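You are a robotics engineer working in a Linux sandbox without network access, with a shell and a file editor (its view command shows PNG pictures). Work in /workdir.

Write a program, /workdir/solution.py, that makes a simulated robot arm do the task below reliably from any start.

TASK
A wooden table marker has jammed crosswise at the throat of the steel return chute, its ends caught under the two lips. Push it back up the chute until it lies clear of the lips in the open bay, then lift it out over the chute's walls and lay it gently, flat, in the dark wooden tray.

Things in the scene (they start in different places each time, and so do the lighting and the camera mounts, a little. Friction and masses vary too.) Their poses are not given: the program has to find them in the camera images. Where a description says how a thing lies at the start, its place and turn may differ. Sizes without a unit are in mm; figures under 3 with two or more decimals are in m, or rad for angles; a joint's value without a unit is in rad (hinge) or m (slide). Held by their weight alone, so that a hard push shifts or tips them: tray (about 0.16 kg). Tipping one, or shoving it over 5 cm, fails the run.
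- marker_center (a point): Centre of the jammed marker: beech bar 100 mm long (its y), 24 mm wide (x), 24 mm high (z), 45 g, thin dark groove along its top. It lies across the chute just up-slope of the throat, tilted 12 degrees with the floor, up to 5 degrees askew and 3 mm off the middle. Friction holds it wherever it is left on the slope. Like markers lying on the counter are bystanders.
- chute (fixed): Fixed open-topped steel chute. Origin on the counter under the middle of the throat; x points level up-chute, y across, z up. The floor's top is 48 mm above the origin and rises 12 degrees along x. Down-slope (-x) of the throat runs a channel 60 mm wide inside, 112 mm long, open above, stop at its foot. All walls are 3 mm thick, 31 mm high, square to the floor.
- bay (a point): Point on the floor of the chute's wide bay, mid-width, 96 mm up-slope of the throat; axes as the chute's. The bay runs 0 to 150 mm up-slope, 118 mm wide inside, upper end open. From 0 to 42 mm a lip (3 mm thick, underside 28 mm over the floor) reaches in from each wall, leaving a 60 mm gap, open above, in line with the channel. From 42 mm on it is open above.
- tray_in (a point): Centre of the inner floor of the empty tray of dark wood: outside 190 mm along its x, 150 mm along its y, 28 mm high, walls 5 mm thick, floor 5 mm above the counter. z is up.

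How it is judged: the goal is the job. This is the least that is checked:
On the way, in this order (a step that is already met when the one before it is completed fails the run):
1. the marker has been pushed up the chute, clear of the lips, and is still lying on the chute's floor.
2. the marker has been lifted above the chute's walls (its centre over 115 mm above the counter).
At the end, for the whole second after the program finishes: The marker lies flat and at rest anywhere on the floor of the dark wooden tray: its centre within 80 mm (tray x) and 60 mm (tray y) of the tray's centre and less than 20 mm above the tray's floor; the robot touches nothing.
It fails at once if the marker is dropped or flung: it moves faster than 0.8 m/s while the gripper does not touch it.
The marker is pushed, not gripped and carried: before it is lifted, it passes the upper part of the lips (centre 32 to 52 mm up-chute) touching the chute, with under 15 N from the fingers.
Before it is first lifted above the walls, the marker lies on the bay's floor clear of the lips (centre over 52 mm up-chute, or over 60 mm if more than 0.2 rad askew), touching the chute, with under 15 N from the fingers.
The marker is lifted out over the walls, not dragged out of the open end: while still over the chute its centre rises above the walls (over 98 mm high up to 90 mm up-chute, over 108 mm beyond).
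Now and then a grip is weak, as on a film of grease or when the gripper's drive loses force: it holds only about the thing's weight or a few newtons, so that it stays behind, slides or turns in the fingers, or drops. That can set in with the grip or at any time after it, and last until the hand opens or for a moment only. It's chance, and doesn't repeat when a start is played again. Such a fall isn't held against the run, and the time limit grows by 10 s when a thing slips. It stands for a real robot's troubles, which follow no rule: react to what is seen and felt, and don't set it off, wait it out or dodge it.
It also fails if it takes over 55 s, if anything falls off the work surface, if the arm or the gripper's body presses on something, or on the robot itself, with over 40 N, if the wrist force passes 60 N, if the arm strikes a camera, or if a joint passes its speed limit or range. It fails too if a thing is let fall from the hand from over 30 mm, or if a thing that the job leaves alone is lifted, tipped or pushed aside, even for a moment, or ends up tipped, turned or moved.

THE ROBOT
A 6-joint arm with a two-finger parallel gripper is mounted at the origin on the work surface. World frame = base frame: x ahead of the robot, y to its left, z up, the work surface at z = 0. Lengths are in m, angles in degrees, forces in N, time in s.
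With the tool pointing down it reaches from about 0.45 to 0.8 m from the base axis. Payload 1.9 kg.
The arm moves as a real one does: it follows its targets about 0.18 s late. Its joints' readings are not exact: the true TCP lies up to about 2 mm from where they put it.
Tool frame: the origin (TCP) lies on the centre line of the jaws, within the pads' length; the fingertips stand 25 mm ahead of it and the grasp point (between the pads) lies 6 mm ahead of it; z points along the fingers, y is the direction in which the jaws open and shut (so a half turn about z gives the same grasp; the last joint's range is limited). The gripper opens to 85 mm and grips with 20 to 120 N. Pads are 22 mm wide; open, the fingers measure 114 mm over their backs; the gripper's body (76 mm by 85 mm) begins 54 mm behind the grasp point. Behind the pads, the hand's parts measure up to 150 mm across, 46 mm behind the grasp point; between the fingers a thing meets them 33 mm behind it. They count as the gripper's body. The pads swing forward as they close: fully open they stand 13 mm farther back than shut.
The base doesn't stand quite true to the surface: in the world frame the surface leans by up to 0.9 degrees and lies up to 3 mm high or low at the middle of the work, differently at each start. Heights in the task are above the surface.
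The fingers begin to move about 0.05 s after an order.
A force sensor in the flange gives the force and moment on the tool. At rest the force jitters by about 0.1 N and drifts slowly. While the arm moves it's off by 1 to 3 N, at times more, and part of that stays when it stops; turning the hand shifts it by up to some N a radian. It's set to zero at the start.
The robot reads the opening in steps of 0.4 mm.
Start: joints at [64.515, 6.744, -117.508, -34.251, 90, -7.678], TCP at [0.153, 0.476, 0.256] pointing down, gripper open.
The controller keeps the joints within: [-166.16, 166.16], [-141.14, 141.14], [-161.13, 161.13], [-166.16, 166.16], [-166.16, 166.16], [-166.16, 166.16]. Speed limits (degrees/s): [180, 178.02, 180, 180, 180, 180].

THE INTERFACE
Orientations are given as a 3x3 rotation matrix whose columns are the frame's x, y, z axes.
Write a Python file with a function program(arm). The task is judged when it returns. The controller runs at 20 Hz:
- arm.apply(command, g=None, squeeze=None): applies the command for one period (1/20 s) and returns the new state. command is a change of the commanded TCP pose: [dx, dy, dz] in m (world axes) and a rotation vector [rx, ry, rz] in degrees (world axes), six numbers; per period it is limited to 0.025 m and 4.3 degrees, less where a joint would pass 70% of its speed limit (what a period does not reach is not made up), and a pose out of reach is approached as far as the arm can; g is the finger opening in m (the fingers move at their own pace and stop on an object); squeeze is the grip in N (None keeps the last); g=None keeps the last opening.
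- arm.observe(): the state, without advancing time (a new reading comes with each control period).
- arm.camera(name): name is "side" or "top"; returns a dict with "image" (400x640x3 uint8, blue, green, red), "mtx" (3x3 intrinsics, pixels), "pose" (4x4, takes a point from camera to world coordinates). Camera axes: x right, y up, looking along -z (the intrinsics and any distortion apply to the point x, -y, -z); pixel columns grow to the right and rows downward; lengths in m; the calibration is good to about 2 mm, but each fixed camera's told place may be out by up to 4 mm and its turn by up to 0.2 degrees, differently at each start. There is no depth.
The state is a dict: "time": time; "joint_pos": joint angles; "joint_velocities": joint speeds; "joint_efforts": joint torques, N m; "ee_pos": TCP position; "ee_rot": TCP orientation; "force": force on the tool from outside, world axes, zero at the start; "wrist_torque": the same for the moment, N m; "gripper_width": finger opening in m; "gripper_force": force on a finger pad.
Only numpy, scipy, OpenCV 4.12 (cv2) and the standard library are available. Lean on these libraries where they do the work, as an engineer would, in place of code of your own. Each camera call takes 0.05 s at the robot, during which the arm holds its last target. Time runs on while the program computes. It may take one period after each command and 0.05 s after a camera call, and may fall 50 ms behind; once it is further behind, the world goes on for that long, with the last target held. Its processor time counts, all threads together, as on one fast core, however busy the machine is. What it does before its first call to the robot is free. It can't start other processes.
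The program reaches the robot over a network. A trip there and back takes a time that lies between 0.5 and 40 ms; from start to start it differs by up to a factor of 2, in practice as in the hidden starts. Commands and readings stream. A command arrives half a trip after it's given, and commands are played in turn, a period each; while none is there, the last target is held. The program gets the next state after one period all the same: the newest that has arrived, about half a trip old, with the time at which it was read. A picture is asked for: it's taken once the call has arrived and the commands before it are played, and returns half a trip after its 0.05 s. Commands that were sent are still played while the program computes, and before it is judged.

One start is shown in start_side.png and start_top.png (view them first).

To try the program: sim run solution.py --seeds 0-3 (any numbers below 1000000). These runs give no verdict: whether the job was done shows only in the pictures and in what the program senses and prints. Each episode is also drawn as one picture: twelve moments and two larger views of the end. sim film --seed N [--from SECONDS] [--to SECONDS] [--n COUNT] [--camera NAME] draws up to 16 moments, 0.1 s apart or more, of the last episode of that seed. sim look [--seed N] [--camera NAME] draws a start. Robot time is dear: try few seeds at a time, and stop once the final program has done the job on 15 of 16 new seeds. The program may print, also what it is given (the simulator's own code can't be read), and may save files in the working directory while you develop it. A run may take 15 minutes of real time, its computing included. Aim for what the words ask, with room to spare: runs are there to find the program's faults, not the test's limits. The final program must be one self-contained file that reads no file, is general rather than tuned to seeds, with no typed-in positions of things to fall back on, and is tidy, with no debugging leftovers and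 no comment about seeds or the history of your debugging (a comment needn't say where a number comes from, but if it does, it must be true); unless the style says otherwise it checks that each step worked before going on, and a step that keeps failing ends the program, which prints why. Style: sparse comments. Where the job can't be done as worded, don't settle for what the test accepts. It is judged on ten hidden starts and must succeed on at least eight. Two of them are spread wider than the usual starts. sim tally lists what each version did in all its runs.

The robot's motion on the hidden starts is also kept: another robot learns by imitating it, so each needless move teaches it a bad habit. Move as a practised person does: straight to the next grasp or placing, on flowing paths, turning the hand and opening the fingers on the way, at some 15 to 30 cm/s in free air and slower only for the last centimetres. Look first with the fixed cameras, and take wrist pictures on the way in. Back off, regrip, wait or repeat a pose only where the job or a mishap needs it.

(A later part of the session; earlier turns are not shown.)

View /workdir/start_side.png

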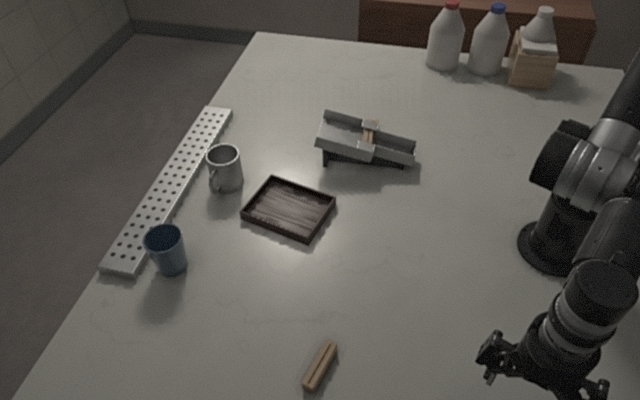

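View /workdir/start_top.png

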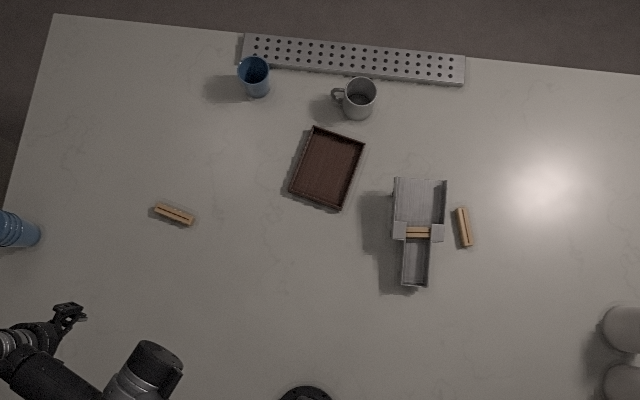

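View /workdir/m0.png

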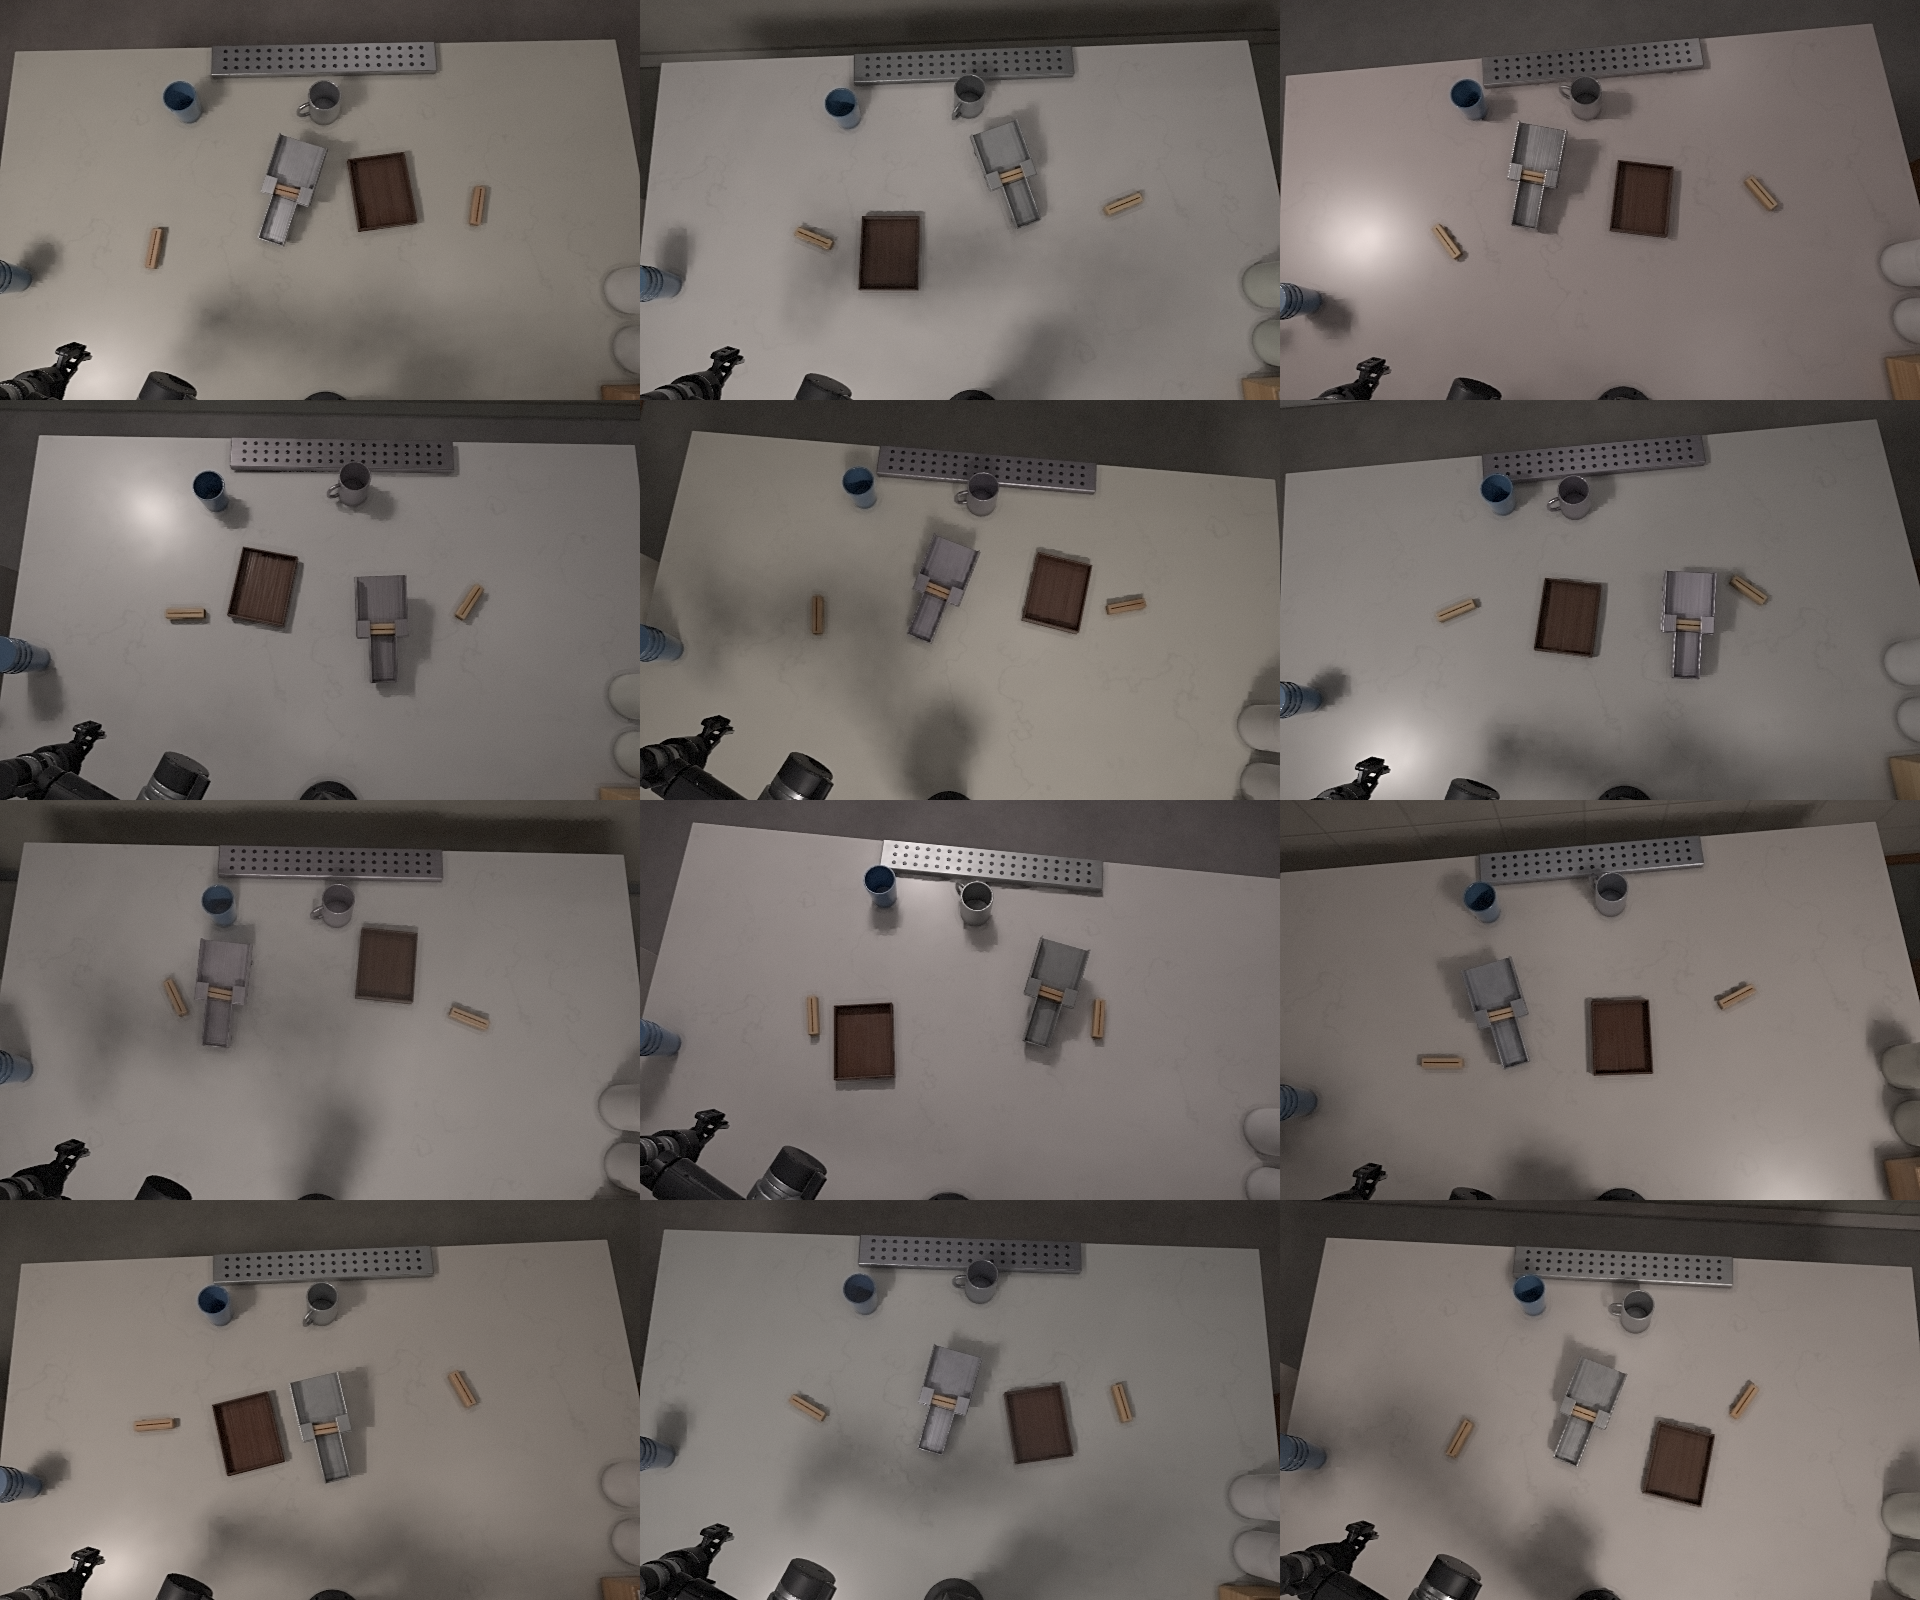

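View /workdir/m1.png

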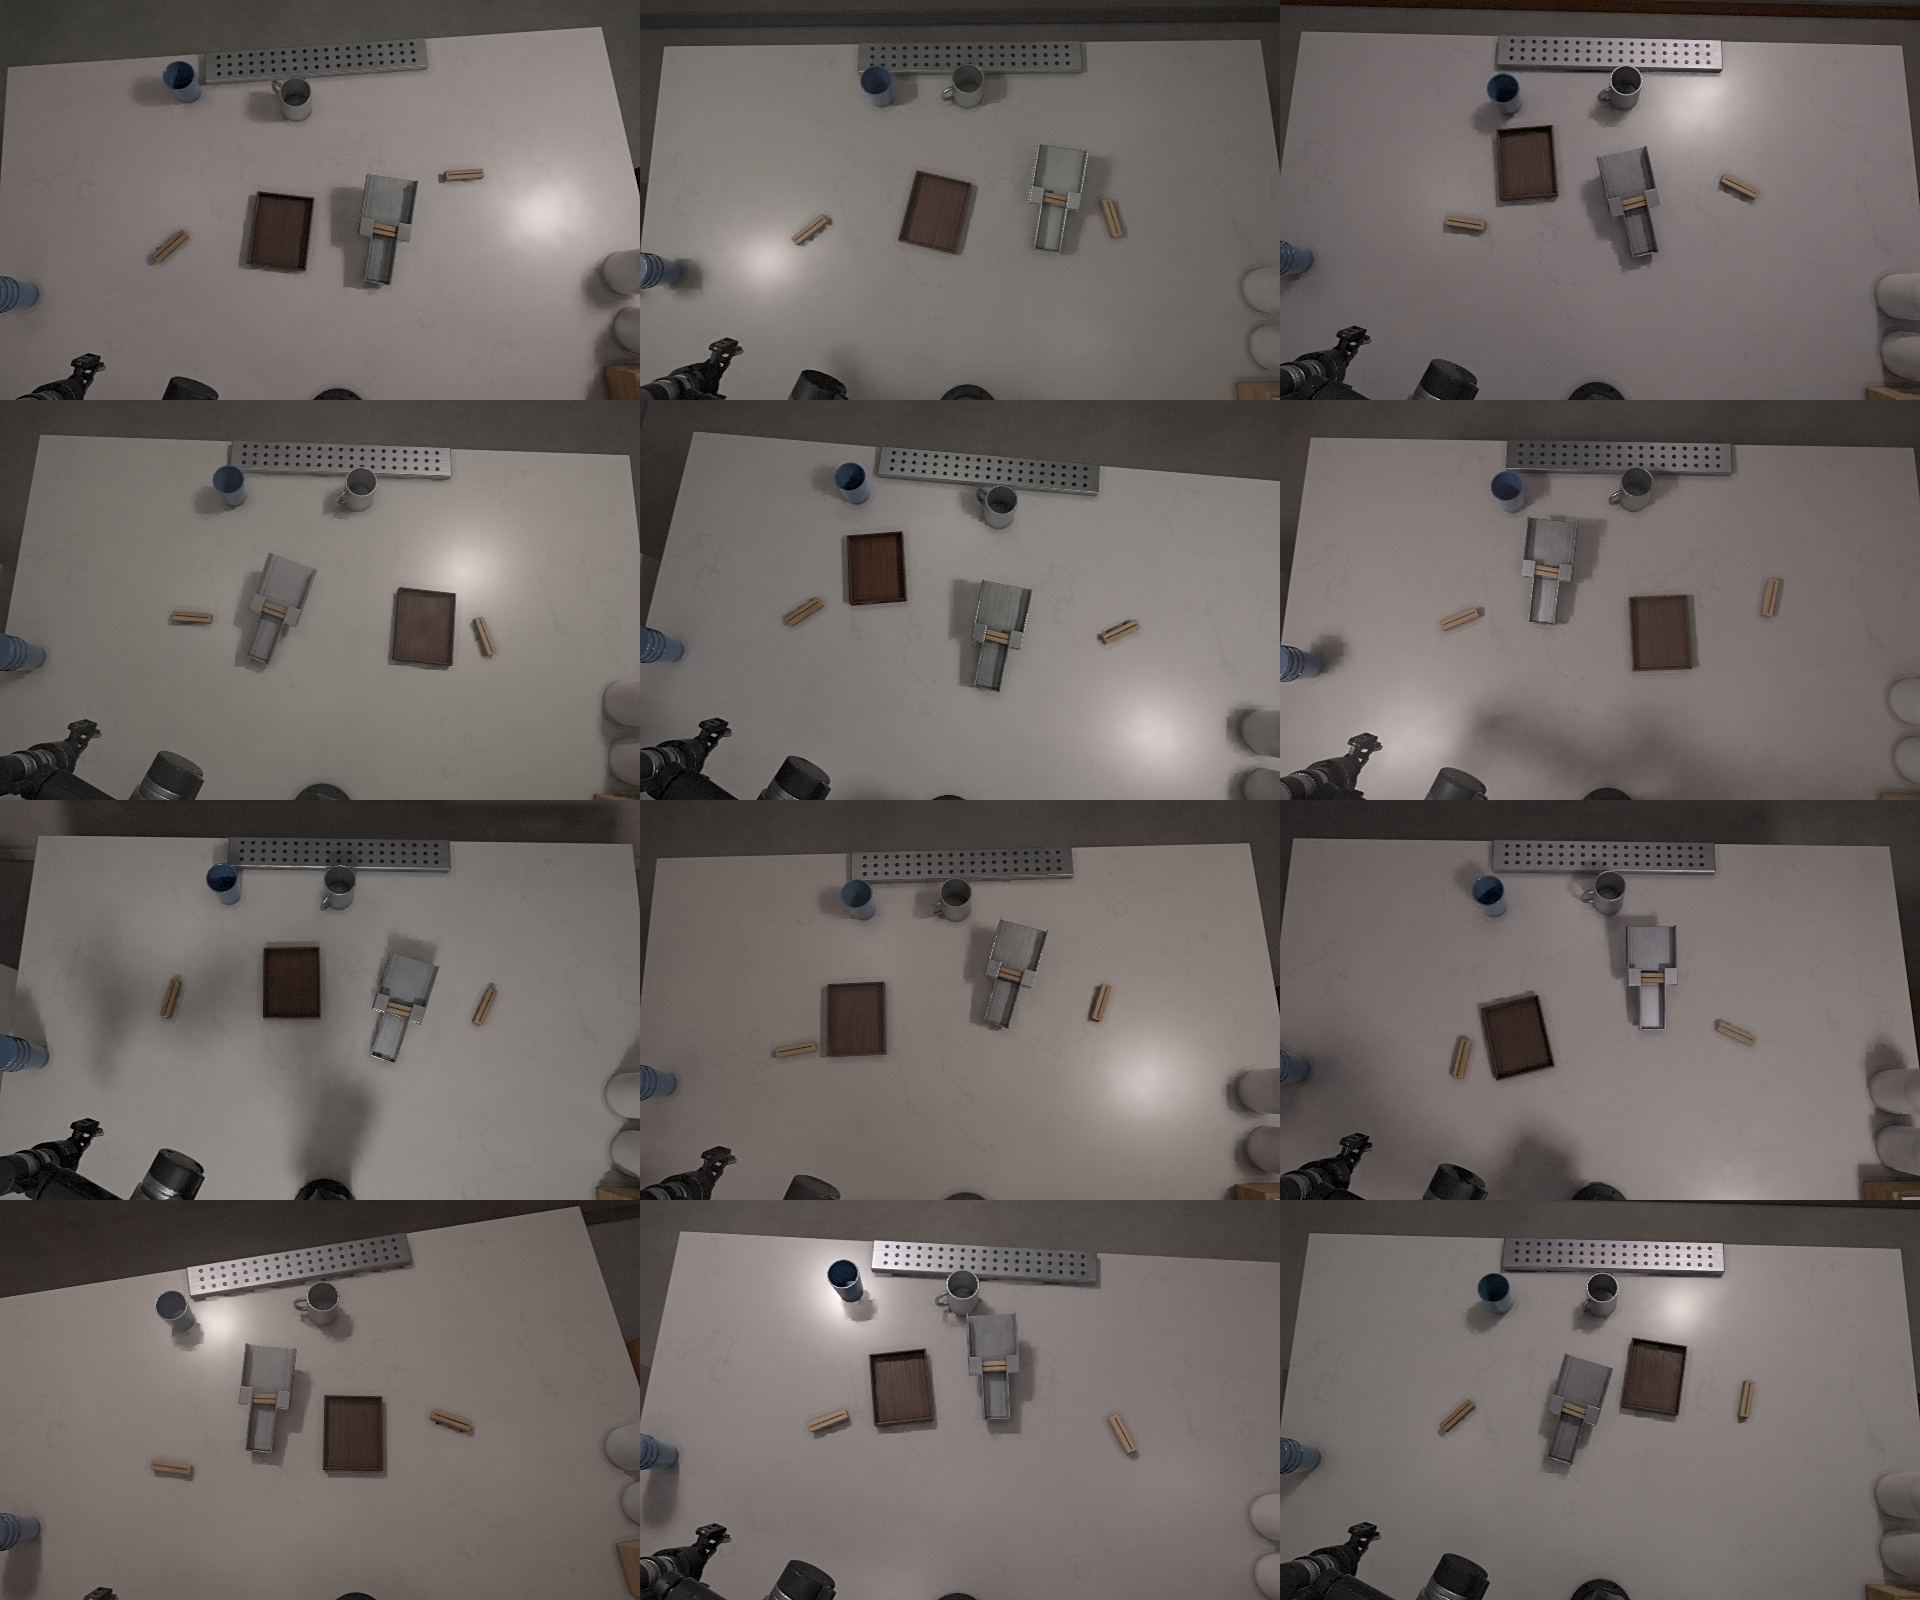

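```bash
cd /workdir; cat > z.py <<'E'
import pickle,cv2,numpy as np
def load(i): return pickle.load(open('/workdir/data/s%d.pkl'%i,'rb'))[1]
rows=[]
for i,(t,s) in {0:((290,190),(305,213)),1:((372,175),(312,148)),3:((382,228),(363,167))}.items():
    d=load(i)
    rows.append(np.hstack([cv2.resize(d[n]['image'][c[1]-62:c[1]+62,c[0]-70:c[0]+70],None,fx=5,fy=5,interpolation=cv2.INTER_CUBIC) for n,c in(('top',t),('side',s))]))
cv2.imwrite('m0.png',np.clip(np.vstack(rows)*1.4,0,255))
E
python z.py
```

View /workdir/m0.png

```text
[ WARN:0@0.190] global loadsave.cpp:1063 imwrite_ Unsupported depth image for selected encoder is fallbacked to CV_8U.
```

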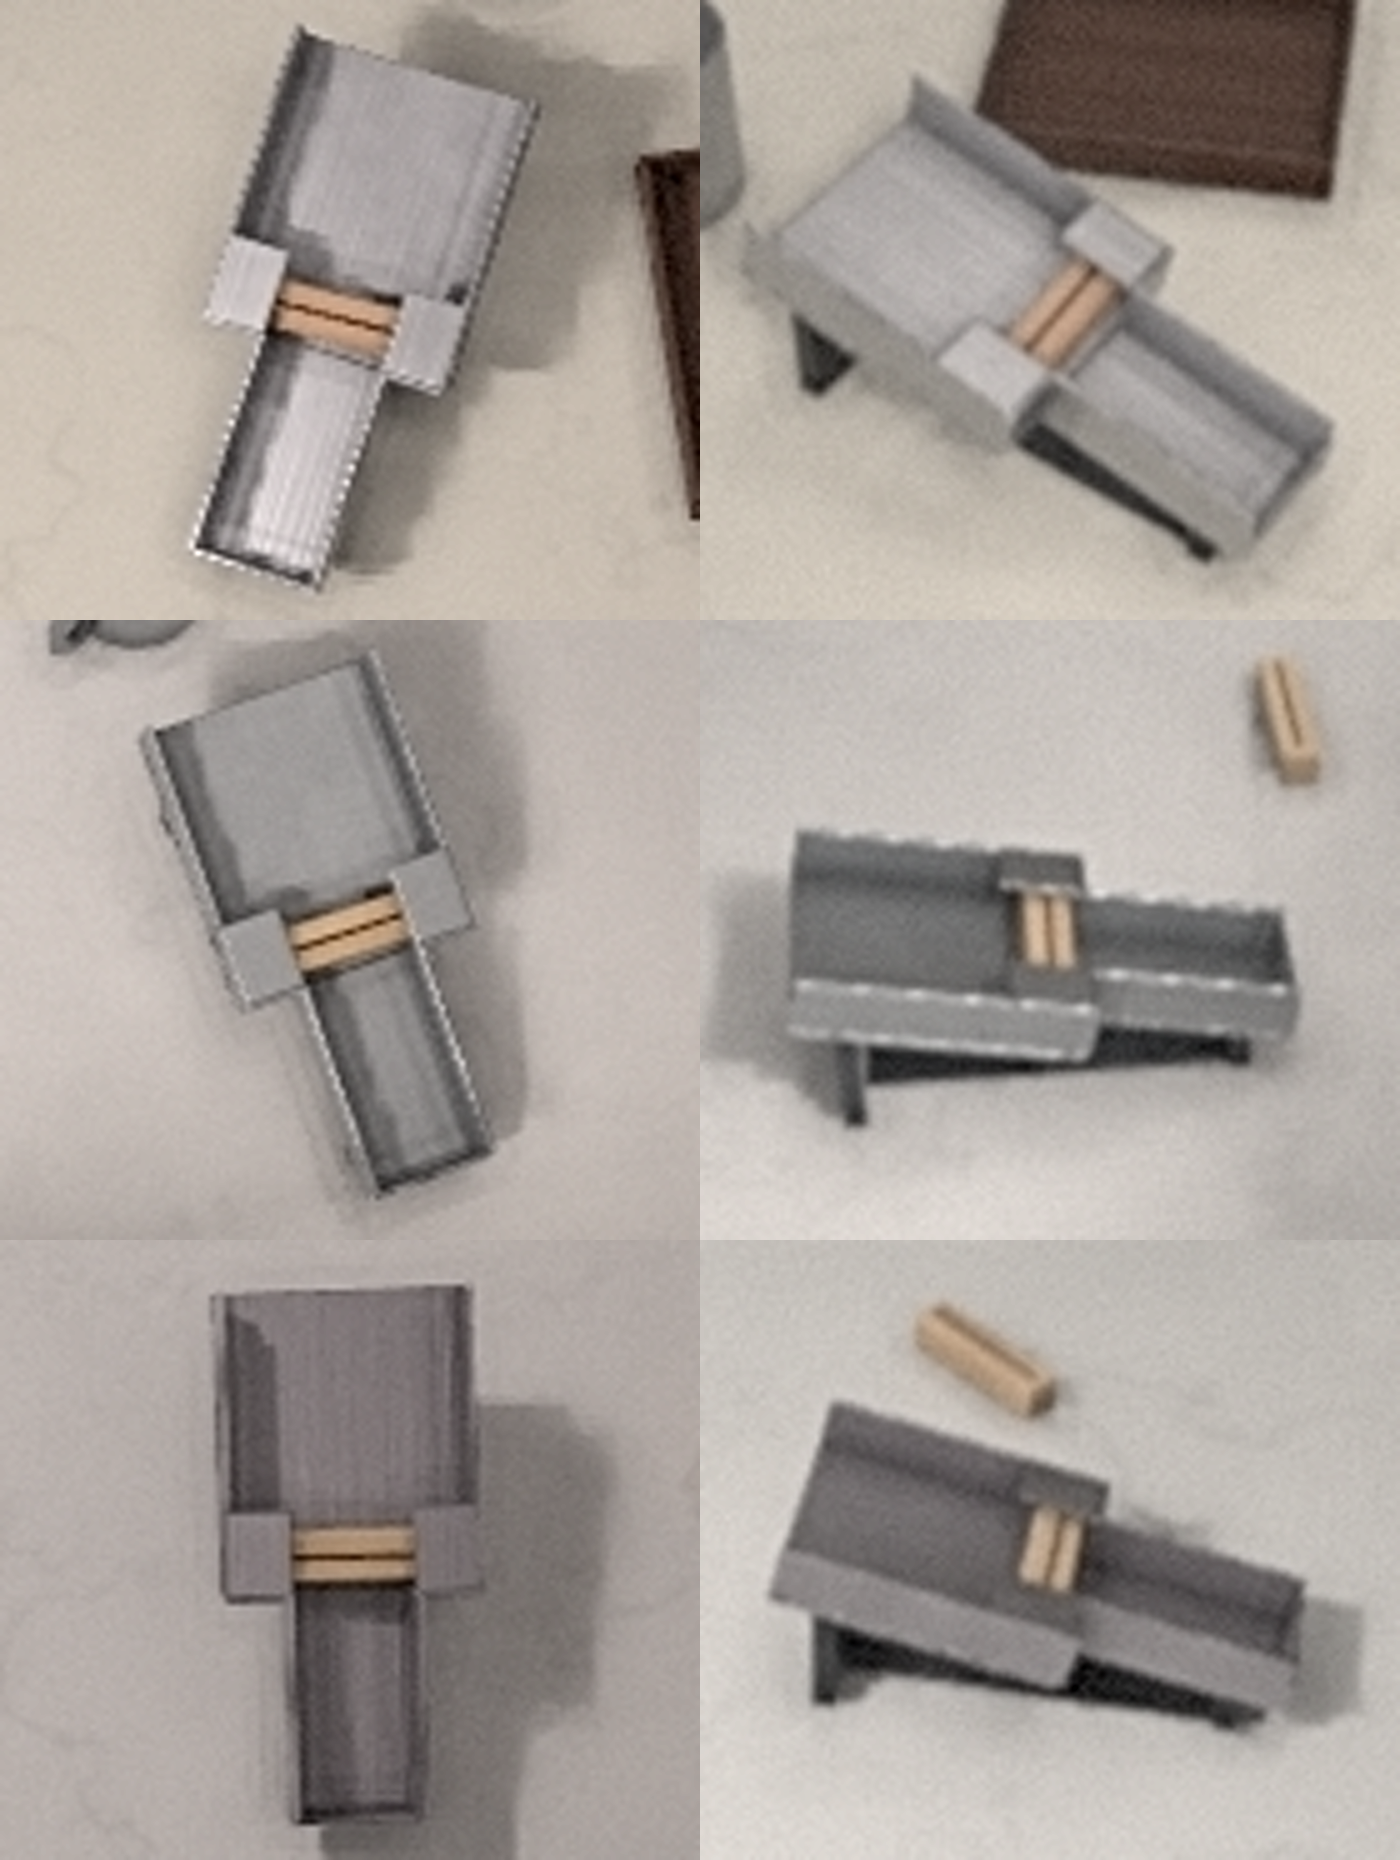

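```bash
cd /workdir; cat > z.py <<'E'
import pickle,cv2,numpy as np
def load(i): return pickle.load(open('/workdir/data/s%d.pkl'%i,'rb'))[1]
rows=[]
for i in (3,4,15,17,18,19):
  r=[]
  for n in ('top','side'):
    im=cv2.GaussianBlur(load(i)[n]['image'].astype(np.float32),(0,0),0.7)
    im=im/np.median(im[100:300,150:500].reshape(-1,3),0)
    b,g,rr=cv2.split(im[90:330,130:520])
    r+= [np.clip((g-b)*900,0,255),np.clip((rr-b)/(rr+b+0.05)*700,0,255)]
  rows.append(np.hstack(r))
cv2.imwrite('m0.png',cv2.applyColorMap(np.vstack(rows).astype(np.uint8),cv2.COLORMAP_TURBO))
E
python z.py
```

View /workdir/m0.png

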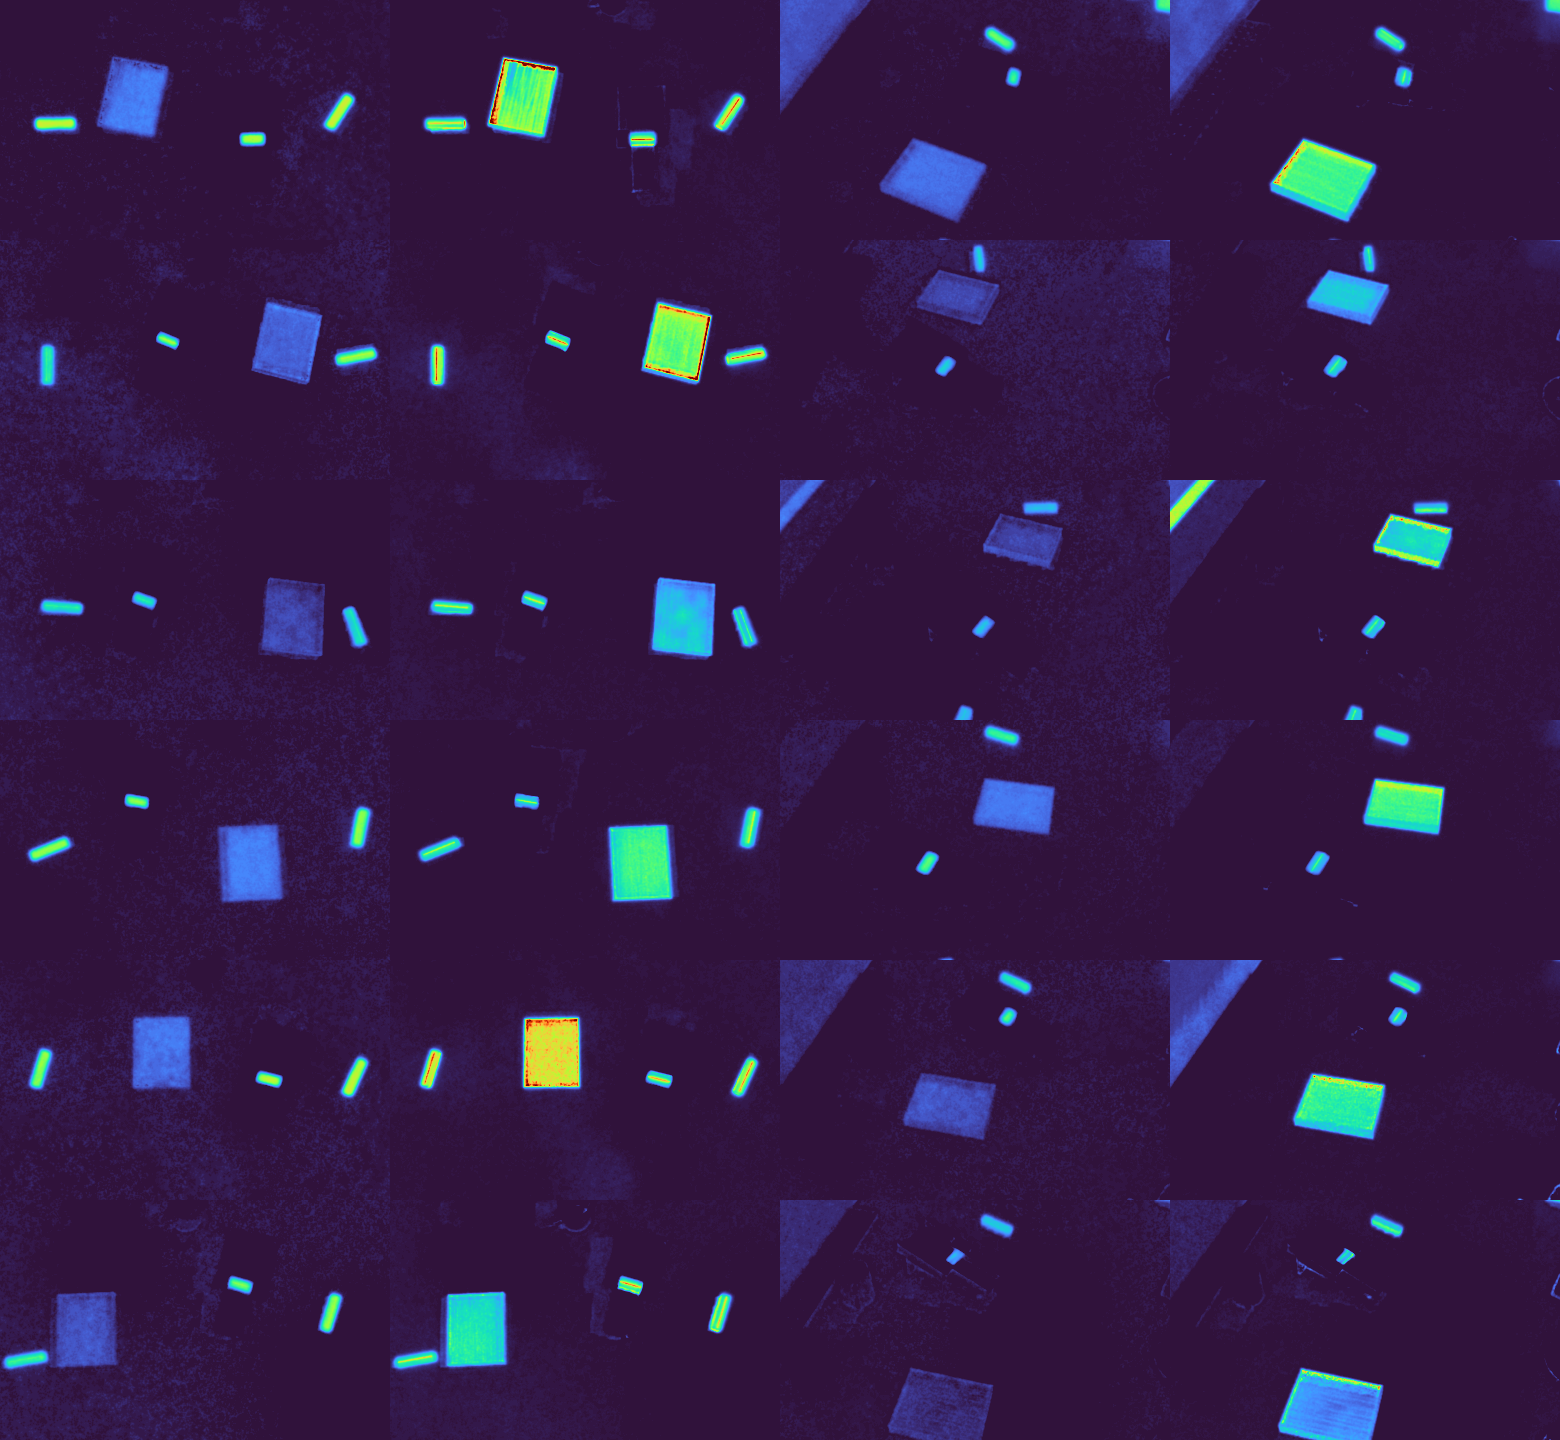

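```bash
cd /workdir; cat > per.py <<'E'
"""Push the jammed marker up the chute, lift it out and lay it in the tray."""
import itertools

import cv2
import numpy as np
from scipy.ndimage import map_coordinates
from scipy.optimize import least_squares, minimize
from scipy.spatial.transform import Rotation

cv2.setNumThreads(1)

UP = np.array([0.0, 0.0, 1.0])
SLOPE = np.radians(12)
THROAT_HEIGHT = 0.048
WALL_HEIGHT = 0.031
LIP_END = 0.042
MARKER_HALF = np.array([0.012, 0.050, 0.012])
TRAY_FLOOR = 0.005


class Failure(Exception):
    pass


def mirrored(*boxes):
    return [b for x, (y0, y1), z in boxes for b in ((x, (y0, y1), z), (x, (-y1, -y0), z))]


# Boxes as (x, y, z) ranges. The chute's frame lies in its floor at the throat, x up-slope.
CHUTE = 1e-3 * np.array(
    [((-3, 150), (-62, 62), (-3, 0)), ((-115, -3), (-33, 33), (-3, 0)),
     ((-115, -112), (-30, 30), (0, 31))]
    + mirrored(((-3, 150), (59, 62), (0, 31)), ((-115, 0), (30, 33), (0, 31)),
               ((-3, 0), (33, 59), (0, 31)), ((0, 42), (30, 59), (28, 31))))
TRAY = 1e-3 * np.array(
    [((-95, 95), (-75, 75), (0, 5)), ((-95, -90), (-70, 70), (5, 28)), ((90, 95), (-70, 70), (5, 28))]
    + mirrored(((-95, 95), (70, 75), (5, 28))))

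# Outlines that show in a picture, as polylines of the +y half.
CHUTE_LINES = [
    [(150, 0, 0), (150, 59, 0), (150, 60.5, 31)],
    [(150, 62, 31), (-3, 62, 31), (-3, 33, 31), (-115, 33, 31), (-115, 0, 31)],
    [(150, 59, 31), (42, 59, 31), (42, 30, 31), (-112, 30, 31), (-112, 0, 31)],
    [(150, 62, 31), (150, 62, -3), (-3, 62, -3), (-3, 62, 31)],
    [(-3, 33, -3), (-115, 33, -3), (-115, 33, 31)],
    [(-115, 33, -3), (-115, 0, -3)]]
TRAY_LINES = [[(95, 0, z), (95, 75, z), (-95, 75, z), (-95, 0, z)] for z in (0, 28)]


class Frame:
    def __init__(self, pos, rot):
        self.pos, self.rot = np.asarray(pos, float), rot

    def world(self, points):
        return np.asarray(points) @ self.rot.T + self.pos

    def local(self, points):
        return (np.asarray(points) - self.pos) @ self.rot


def turn(axis, angle):
    return cv2.Rodrigues(np.eye(3)["xyz".index(axis)] * angle)[0]


def chute_frame(x, y, z, yaw):
    return Frame([x, y, z + THROAT_HEIGHT], turn("z", yaw) @ turn("y", -SLOPE))


def tray_frame(x, y, z, yaw):
    return Frame([x, y, z], turn("z", yaw))


def hidden(points, eye, frame, boxes):
    """Which of the points the boxes hide from the eye."""
    start = frame.local(points)[:, None, :, None]
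    ray = frame.local(eye)[:, None] - start + 1e-12
    t = (boxes - start) / ray
    enter, leave = t.min(3).max(2), t.max(3).min(2)
    return (leave - np.maximum(enter, 0) > 1e-3).any(1)


def sample(image, pixels):
    return map_coordinates(image, [pixels[..., 1], pixels[..., 0]], order=1, mode="nearest")


class View:
    """A picture, white-balanced on the counter, with its camera."""

    def __init__(self, shot):
        self.mtx = shot["mtx"]
        self.camera = Frame(shot["pose"][:3, 3], shot["pose"][:3, :3] * [1, -1, -1])
        angles = np.linspace(-1.2, 1.2, 25)
        arc = np.c_[np.cos(angles), np.sin(angles), 0 * angles]
        outline = self.project(np.vstack([0.9 * arc, 0.25 * arc[::-1]]))
        self.work = cv2.fillPoly(np.zeros(shot["image"].shape[:2], np.uint8), [np.int32(outline)], 1) > 0
        image = cv2.GaussianBlur(shot["image"].astype(np.float32), (0, 0), 0.7)
        self.image = image / np.median(image[self.work][::23], axis=0)
        self.yellow = (self.image[..., 1] - self.image[..., 0]) * self.work

    def project(self, points):
        p = self.camera.local(points) @ self.mtx.T
        return p[..., :2] / p[..., 2:]

    def at_height(self, pixels, z):
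        rays = np.c_[pixels, np.ones(len(pixels))] @ np.linalg.inv(self.mtx).T @ self.camera.rot.T
        return self.camera.pos + rays * ((z - self.camera.pos[2]) / rays[:, 2:])

    def beech_level(self):
        return np.partition(self.yellow.ravel(), -150)[-150]

    def rectangle(self, pixels, z):
        """Centre, length, width and heading of a blob taken to lie at height z."""
        centre, (a, b), angle = cv2.minAreaRect(np.float32(self.at_height(pixels, z)[:, :2]))
        return np.array(centre), max(a, b), min(a, b), np.radians(angle + 90 * (b > a))


def blobs(mask, least):
    contours, _ = cv2.findContours(mask.astype(np.uint8), cv2.RETR_EXTERNAL, cv2.CHAIN_APPROX_NONE)
    return [c[:, 0].astype(float) for c in contours if cv2.contourArea(c) >= least]


class EdgeFit:
    """Scores poses (x, y, z, yaw) of a rigid model by the picture's edges along its outline."""

    def __init__(self, view, lines, boxes, make_frame):
        self.view, self.boxes, self.make_frame = view, boxes, make_frame
        points, tangents = [], []
        for line, side in itertools.product(lines, (1, -1)):
            for a, b in itertools.pairwise(1e-3 * np.array(line) * [1, side, 1]):
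                n = int(np.linalg.norm(b - a) / 0.005)
                points += [a + (b - a) * (i + 0.5) / n for i in range(n)]
                tangents += [b - a] * n
        self.points, self.tangents = np.array(points), np.array(tangents)
        grey = np.log(view.image.mean(2) + 0.1)
        self.gx, self.gy = cv2.Sobel(grey, -1, 1, 0) / 8, cv2.Sobel(grey, -1, 0, 1) / 8

    def scorer(self, pose):
        """A score for offsets (x, y, yaw) from the pose, many at a time."""
        frame = self.make_frame(*pose)
        points = frame.world(self.points)
        seen = ~hidden(points, self.view.camera.pos, frame, self.boxes)
        points, ahead = points[seen], frame.world(self.points + 0.01 * self.tangents)[seen]
        along = self.view.project(ahead) - self.view.project(points)
        along /= np.linalg.norm(along, axis=1, keepdims=True)
        arm = points - frame.pos
        swing = np.cross(UP, arm)

        def score(offsets):
            dx, dy, yaw = np.atleast_2d(offsets).T[:, :, None, None]
            moved = points + dx * [1, 0, 0] + dy * [0, 1, 0] + np.sin(yaw) * swing
            pixels = self.view.project(moved + (np.cos(yaw) - 1) * arm * [1, 1, 0])
            gx, gy = sample(self.gx, pixels), sample(self.gy, pixels)
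            across = np.abs(gx * along[:, 1] - gy * along[:, 0])
            lengthwise = np.abs(gx * along[:, 0] + gy * along[:, 1])
            return ((across - lengthwise) / (across + lengthwise + 0.04)).mean(1)
        return score

    def search(self, pose, reach, swing):
        shifts = np.arange(-reach, reach + 1e-6, 0.003)
        grid = np.array(list(itertools.product(shifts, shifts, np.radians(np.arange(-swing, swing + 1, 2)))))
        scores = self.scorer(pose)(grid)
        return pose + np.insert(grid[scores.argmax()], 2, 0), scores.max()

    def refine(self, pose):
        score, unit = self.scorer(pose), np.array([0.002, 0.002, 0.02])
        best = minimize(lambda q: -score(q * unit)[0], np.zeros(3), method="Nelder-Mead",
                        options=dict(initial_simplex=np.eye(4, 3, -1) - 0.25, xatol=0.05, fatol=1e-3))
        return pose + np.insert(best.x * unit, 2, 0), -best.fun


def find_chute(views):
    """The chute's frame, and the shift of each camera that makes it agree with that frame."""
    top = views["top"]
    fits = {name: EdgeFit(view, CHUTE_LINES, CHUTE, chute_frame) for name, view in views.items()}
    guesses = []
    for blob in blobs(top.yellow > 0.5 * top.beech_level(), 50):
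        centre, length, _, heading = top.rectangle(blob, THROAT_HEIGHT + 0.026)
        if 0.035 < length < 0.080:
            for yaw in (heading - np.pi / 2, heading + np.pi / 2):
                throat = centre - 0.012 * np.array([np.cos(yaw), np.sin(yaw)])
                guesses.append(fits["top"].search(np.r_[throat, 0, yaw], 0.006, 12))
    if not guesses:
        raise Failure("no jammed marker in the top picture")
    poses, scores = {}, {}
    poses["top"], scores["top"] = fits["top"].refine(max(guesses, key=lambda g: g[1])[0])
    poses["side"], scores["side"] = fits["side"].refine(fits["side"].search(poses["top"], 0.015, 0)[0])
    print([round(g[1],2) for g in guesses], {k:round(v,2) for k,v in scores.items()}, np.round((poses['side']-poses['top'])*[1e3,1e3,1e3,57.3],1))
    if scores["top"] < 0.15:
        raise Failure("the chute's outline is not in the top picture")

    def misses(origin):
        rays = [np.subtract(chute_frame(*poses[n]).pos, v.camera.pos) for n, v in views.items()]
        offsets = [origin + THROAT_HEIGHT * UP - v.camera.pos for v in views.values()]
        return [o - r * (o @ r) / (r @ r) for o, r in zip(offsets, rays)]

    # Each camera gives a ray to the throat; the counter is near z = 0.
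    origin = least_squares(lambda o: np.r_[np.ravel(misses(o)) / 0.003, o[2] / 0.002], poses["top"][:3]).x
    yaw = np.average([poses[n][3] for n in views], weights=[2 if n == "top" else 1 for n in views])
    return chute_frame(*origin, yaw), dict(zip(views, misses(origin)))


def find_tray(top, counter):
    blue, _, red = cv2.split(top.image)
    brown = (red - blue) / (red + blue + 0.05) * top.work * (top.yellow < 0.5 * top.beech_level())
    found = []
    for level in (0.04, 0.07, 0.12):
        mask = cv2.morphologyEx(np.uint8(brown > level), cv2.MORPH_OPEN, np.ones((3, 3)))
        for blob in blobs(mask, 1000):
            centre, length, width, yaw = top.rectangle(blob, counter + 0.02)
            found.append((np.hypot(length - 0.19, width - 0.15), *centre, counter, yaw))
    if not found or min(found)[0] > 0.04:
        raise Failure("no tray in the top picture")
    fit = EdgeFit(top, TRAY_LINES, TRAY, tray_frame)
    pose, _ = fit.refine(fit.search(np.array(min(found)[1:]), 0.006, 4)[0])
    return tray_frame(*pose)

E
cat > tp.py <<'E'
from per import *
import pickle,time
tiles=[]
for i in range(24):
    d=pickle.load(open('/workdir/data/s%d.pkl'%i,'rb'))[1]
    t=time.process_time()
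    V={n:View(d[n]) for n in d}
    ch,sh=find_chute(V)
    for n in V: V[n].camera.pos=V[n].camera.pos+sh[n]
    tr=find_tray(V['top'],ch.pos[2]-.048)
    print(i,'t %.2f'%(time.process_time()-t),ch.pos.round(4),round(np.degrees(np.arctan2(ch.rot[1,0],ch.rot[0,0])),1),tr.pos.round(3),[round(V[n].beech_level(),3) for n in V])
    for n in V:
        c=V[n].project(ch.world([0.02,0,0.01])); o=np.int32(c)-65
        im=cv2.resize(d[n]['image'],None,fx=2.5,fy=2.5,interpolation=cv2.INTER_CUBIC)
        for L,B,f,mk in((CHUTE_LINES,CHUTE,ch,chute_frame),(TRAY_LINES,TRAY,tr,tray_frame)):
            P=f.world(EdgeFit(V[n],L,B,mk).points); P=P[~hidden(P,V[n].camera.pos,f,B)]
            for p in V[n].project(P): cv2.circle(im,tuple(np.int32(np.round((p+.5)*2.5-.5))),0,(0,255,0),-1)
        o=np.int32(o*2.5); tiles.append(cv2.convertScaleAbs(im[o[1]:o[1]+325,o[0]:o[0]+325],alpha=1.3))
for k in range(2): cv2.imwrite('m%d.png'%k,np.vstack([np.hstack(tiles[k*24+r*6:k*24+r*6+6]) for r in range(4)]))
E
OMP_NUM_THREADS=1 OPENBLAS_NUM_THREADS=1 python tp.py
```

View /workdir/m0.png

```text
[np.float64(0.48), np.float64(0.2)] {'top': np.float64(0.51), 'side': np.float64(0.37)} [-6.2 -0.1  0.   0.8]
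0 t 0.17 [0.5463 0.0854 0.0481] -20.0 [ 0.565 -0.159  0.   ] [np.float32(0.122), np.float32(0.089)]
[np.float64(0.4), np.float64(0.21)] {'top': np.float64(0.43), 'side': np.float64(0.47)} [ 3.8 -6.5  0.   0.2]
1 t 0.12 [ 0.5833 -0.1229  0.0487] 19.0 [0.42  0.198 0.001] [np.float32(0.162), np.float32(0.115)]
[np.float64(0.46), np.float64(0.17)] {'top': np.float64(0.51), 'side': np.float64(0.44)} [2.2 3.  0.  0.2]
2 t 0.12 [0.6057 0.1674 0.0476] -16.3 [ 0.544 -0.109 -0.   ] [np.float32(0.172), np.float32(0.127)]
[np.float64(0.52), np.float64(0.17)] {'top': np.float64(0.54), 'side': np.float64(0.56)} [-1.  3.  0. -1.]
3 t 0.13 [ 0.4348 -0.1244  0.0476] 3.2 [ 0.558  0.178 -0.   ] [np.float32(0.159), np.float32(0.117)]
[np.float64(0.44), np.float64(0.17)] {'top': np.float64(0.47), 'side': np.float64(0.48)} [3.  3.8 0.  1.2]
4 t 0.11 [0.55   0.0825 0.0475] -17.0 [ 0.601 -0.233 -0.001] [np.float32(0.126), np.float32(0.069)]
[np.float64(0.39), np.float64(0.22)] {'top': np.float64(0.42), 'side': np.float64(0.38)} [ 2.9 13.7  0.  -0.4]
5 t 0.11 [ 0.431  -0.1994  0.0464] -9.1 [ 0.506  0.092 -0.002] [np.float32(0.156), np.float32(0.114)]
[np.float64(0.33), np.float64(0.13)] {'top': np.float64(0.36), 'side': np.float64(0.43)} [ 3.2  1.3  0.  -1.6]
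6 t 0.11 [0.5424 0.2501 0.0478] -4.4 [ 0.656 -0.173 -0.   ] [np.float32(0.125), np.float32(0.093)]
[np.float64(0.44), np.float64(0.17)] {'top': np.float64(0.47), 'side': np.float64(0.45)} [ 1.9  3.   0.  -1.2]
7 t 0.12 [ 0.5641 -0.1923  0.0476] -10.3 [ 0.415  0.259 -0.   ] [np.float32(0.159), np.float32(0.108)]
[np.float64(0.45), np.float64(0.17)] {'top': np.float64(0.47), 'side': np.float64(0.52)} [-1.5 -1.2  0.   1.3]
8 t 0.13 [0.5108 0.2398 0.0482] 10.4 [ 0.446 -0.05   0.   ] [np.float32(0.141), np.float32(0.084)]
[np.float64(0.54), np.float64(0.22)] {'top': np.float64(0.56), 'side': np.float64(0.41)} [-3.2 14.8  0.   0.3]
9 t 0.12 [ 0.4592 -0.0011  0.0462] 11.2 [ 0.476  0.2   -0.002] [np.float32(0.139), np.float32(0.092)]
[np.float64(0.37), np.float64(0.16)] {'top': np.float64(0.42), 'side': np.float64(0.4)} [-3.4  6.1  0.   0.7]
10 t 0.13 [0.5007 0.0427 0.0473] -13.4 [ 0.469 -0.206 -0.001] [np.float32(0.161), np.float32(0.094)]
[np.float64(0.37), np.float64(0.17)] {'top': np.float64(0.39), 'side': np.float64(0.5)} [7.  1.2 0.  0.6]
11 t 0.19 [0.4892 0.0669 0.0478] -19.6 [ 0.399 -0.183 -0.   ] [np.float32(0.159), np.float32(0.088)]
[np.float64(0.42), np.float64(0.16)] {'top': np.float64(0.46), 'side': np.float64(0.56)} [ 3.1 -1.4  0.   0.1]
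12 t 0.17 [ 0.4351 -0.1438  0.0481] -13.2 [0.475 0.11  0.   ] [np.float32(0.129), np.float32(0.083)]
[np.float64(0.37), np.float64(0.23)] {'top': np.float64(0.42), 'side': np.float64(0.4)} [-5.3  8.2  0.  -0.6]
13 t 0.14 [ 0.5185 -0.2219  0.0471] -9.6 [ 0.509  0.078 -0.001] [np.float32(0.128), np.float32(0.103)]
[np.float64(0.45), np.float64(0.16)] {'top': np.float64(0.48), 'side': np.float64(0.53)} [ 4.3 -5.   0.   0.5]
14 t 0.16 [ 0.5008 -0.0816  0.0486] 15.1 [0.627 0.198 0.001] [np.float32(0.158), np.float32(0.107)]
[np.float64(0.39), np.float64(0.18)] {'top': np.float64(0.41), 'side': np.float64(0.53)} [-1.5  3.7  0.  -0.4]
15 t 0.17 [0.4787 0.1425 0.0475] -18.5 [ 0.473 -0.242 -0.   ] [np.float32(0.097), np.float32(0.074)]
[np.float64(0.42), np.float64(0.2)] {'top': np.float64(0.45), 'side': np.float64(0.64)} [ 8.  -3.8  0.   0.3]
16 t 0.17 [ 0.4565 -0.0789  0.0484] -5.9 [0.63  0.251 0.   ] [np.float32(0.15), np.float32(0.094)]
[np.float64(0.4), np.float64(0.2)] {'top': np.float64(0.42), 'side': np.float64(0.43)} [ 7.  -6.5  0.  -2.3]
17 t 0.16 [0.5867 0.1626 0.0488] -5.2 [ 0.459 -0.126  0.001] [np.float32(0.135), np.float32(0.113)]
[np.float64(0.4), np.float64(0.16)] {'top': np.float64(0.43), 'side': np.float64(0.54)} [-1.1  4.   0.  -0.5]
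18 t 0.17 [ 0.483  -0.1666  0.0475] -16.9 [ 0.573  0.102 -0.   ] [np.float32(0.145), np.float32(0.089)]
[np.float64(0.42), np.float64(0.17)] {'top': np.float64(0.43), 'side': np.float64(0.57)} [ 2.6 -5.4  0.  -0.2]
19 t 0.17 [ 0.5979 -0.1227  0.0486] -17.7 [0.516 0.271 0.001] [np.float32(0.128), np.float32(0.08)]
[np.float64(0.53), np.float64(0.19)] {'top': np.float64(0.54), 'side': np.float64(0.48)} [ 2.8 -1.   0.   0.2]
20 t 0.16 [ 0.5739 -0.1389  0.0481] 0.2 [0.44  0.204 0.   ] [np.float32(0.144), np.float32(0.099)]
[np.float64(0.44), np.float64(0.17)] {'top': np.float64(0.48), 'side': np.float64(0.42)} [-7.2 -3.9  0.   0.7]
21 t 0.16 [0.5602 0.1356 0.0485] -16.8 [ 0.457 -0.075  0.001] [np.float32(0.123), np.float32(0.088)]
[np.float64(0.43), np.float64(0.17)] {'top': np.float64(0.45), 'side': np.float64(0.37)} [ 1.2  4.4  0.  -0.5]
22 t 0.11 [ 0.6132 -0.0587  0.0474] 6.4 [ 0.574  0.175 -0.001] [np.float32(0.157), np.float32(0.101)]
[np.float64(0.45), np.float64(0.21)] {'top': np.float64(0.46), 'side': np.float64(0.44)} [-2.6  2.2  0.  -0.5]
23 t 0.12 [0.4778 0.0764 0.0477] -16.0 [ 0.598 -0.135 -0.   ] [np.float32(0.156), np.float32(0.102)]
```

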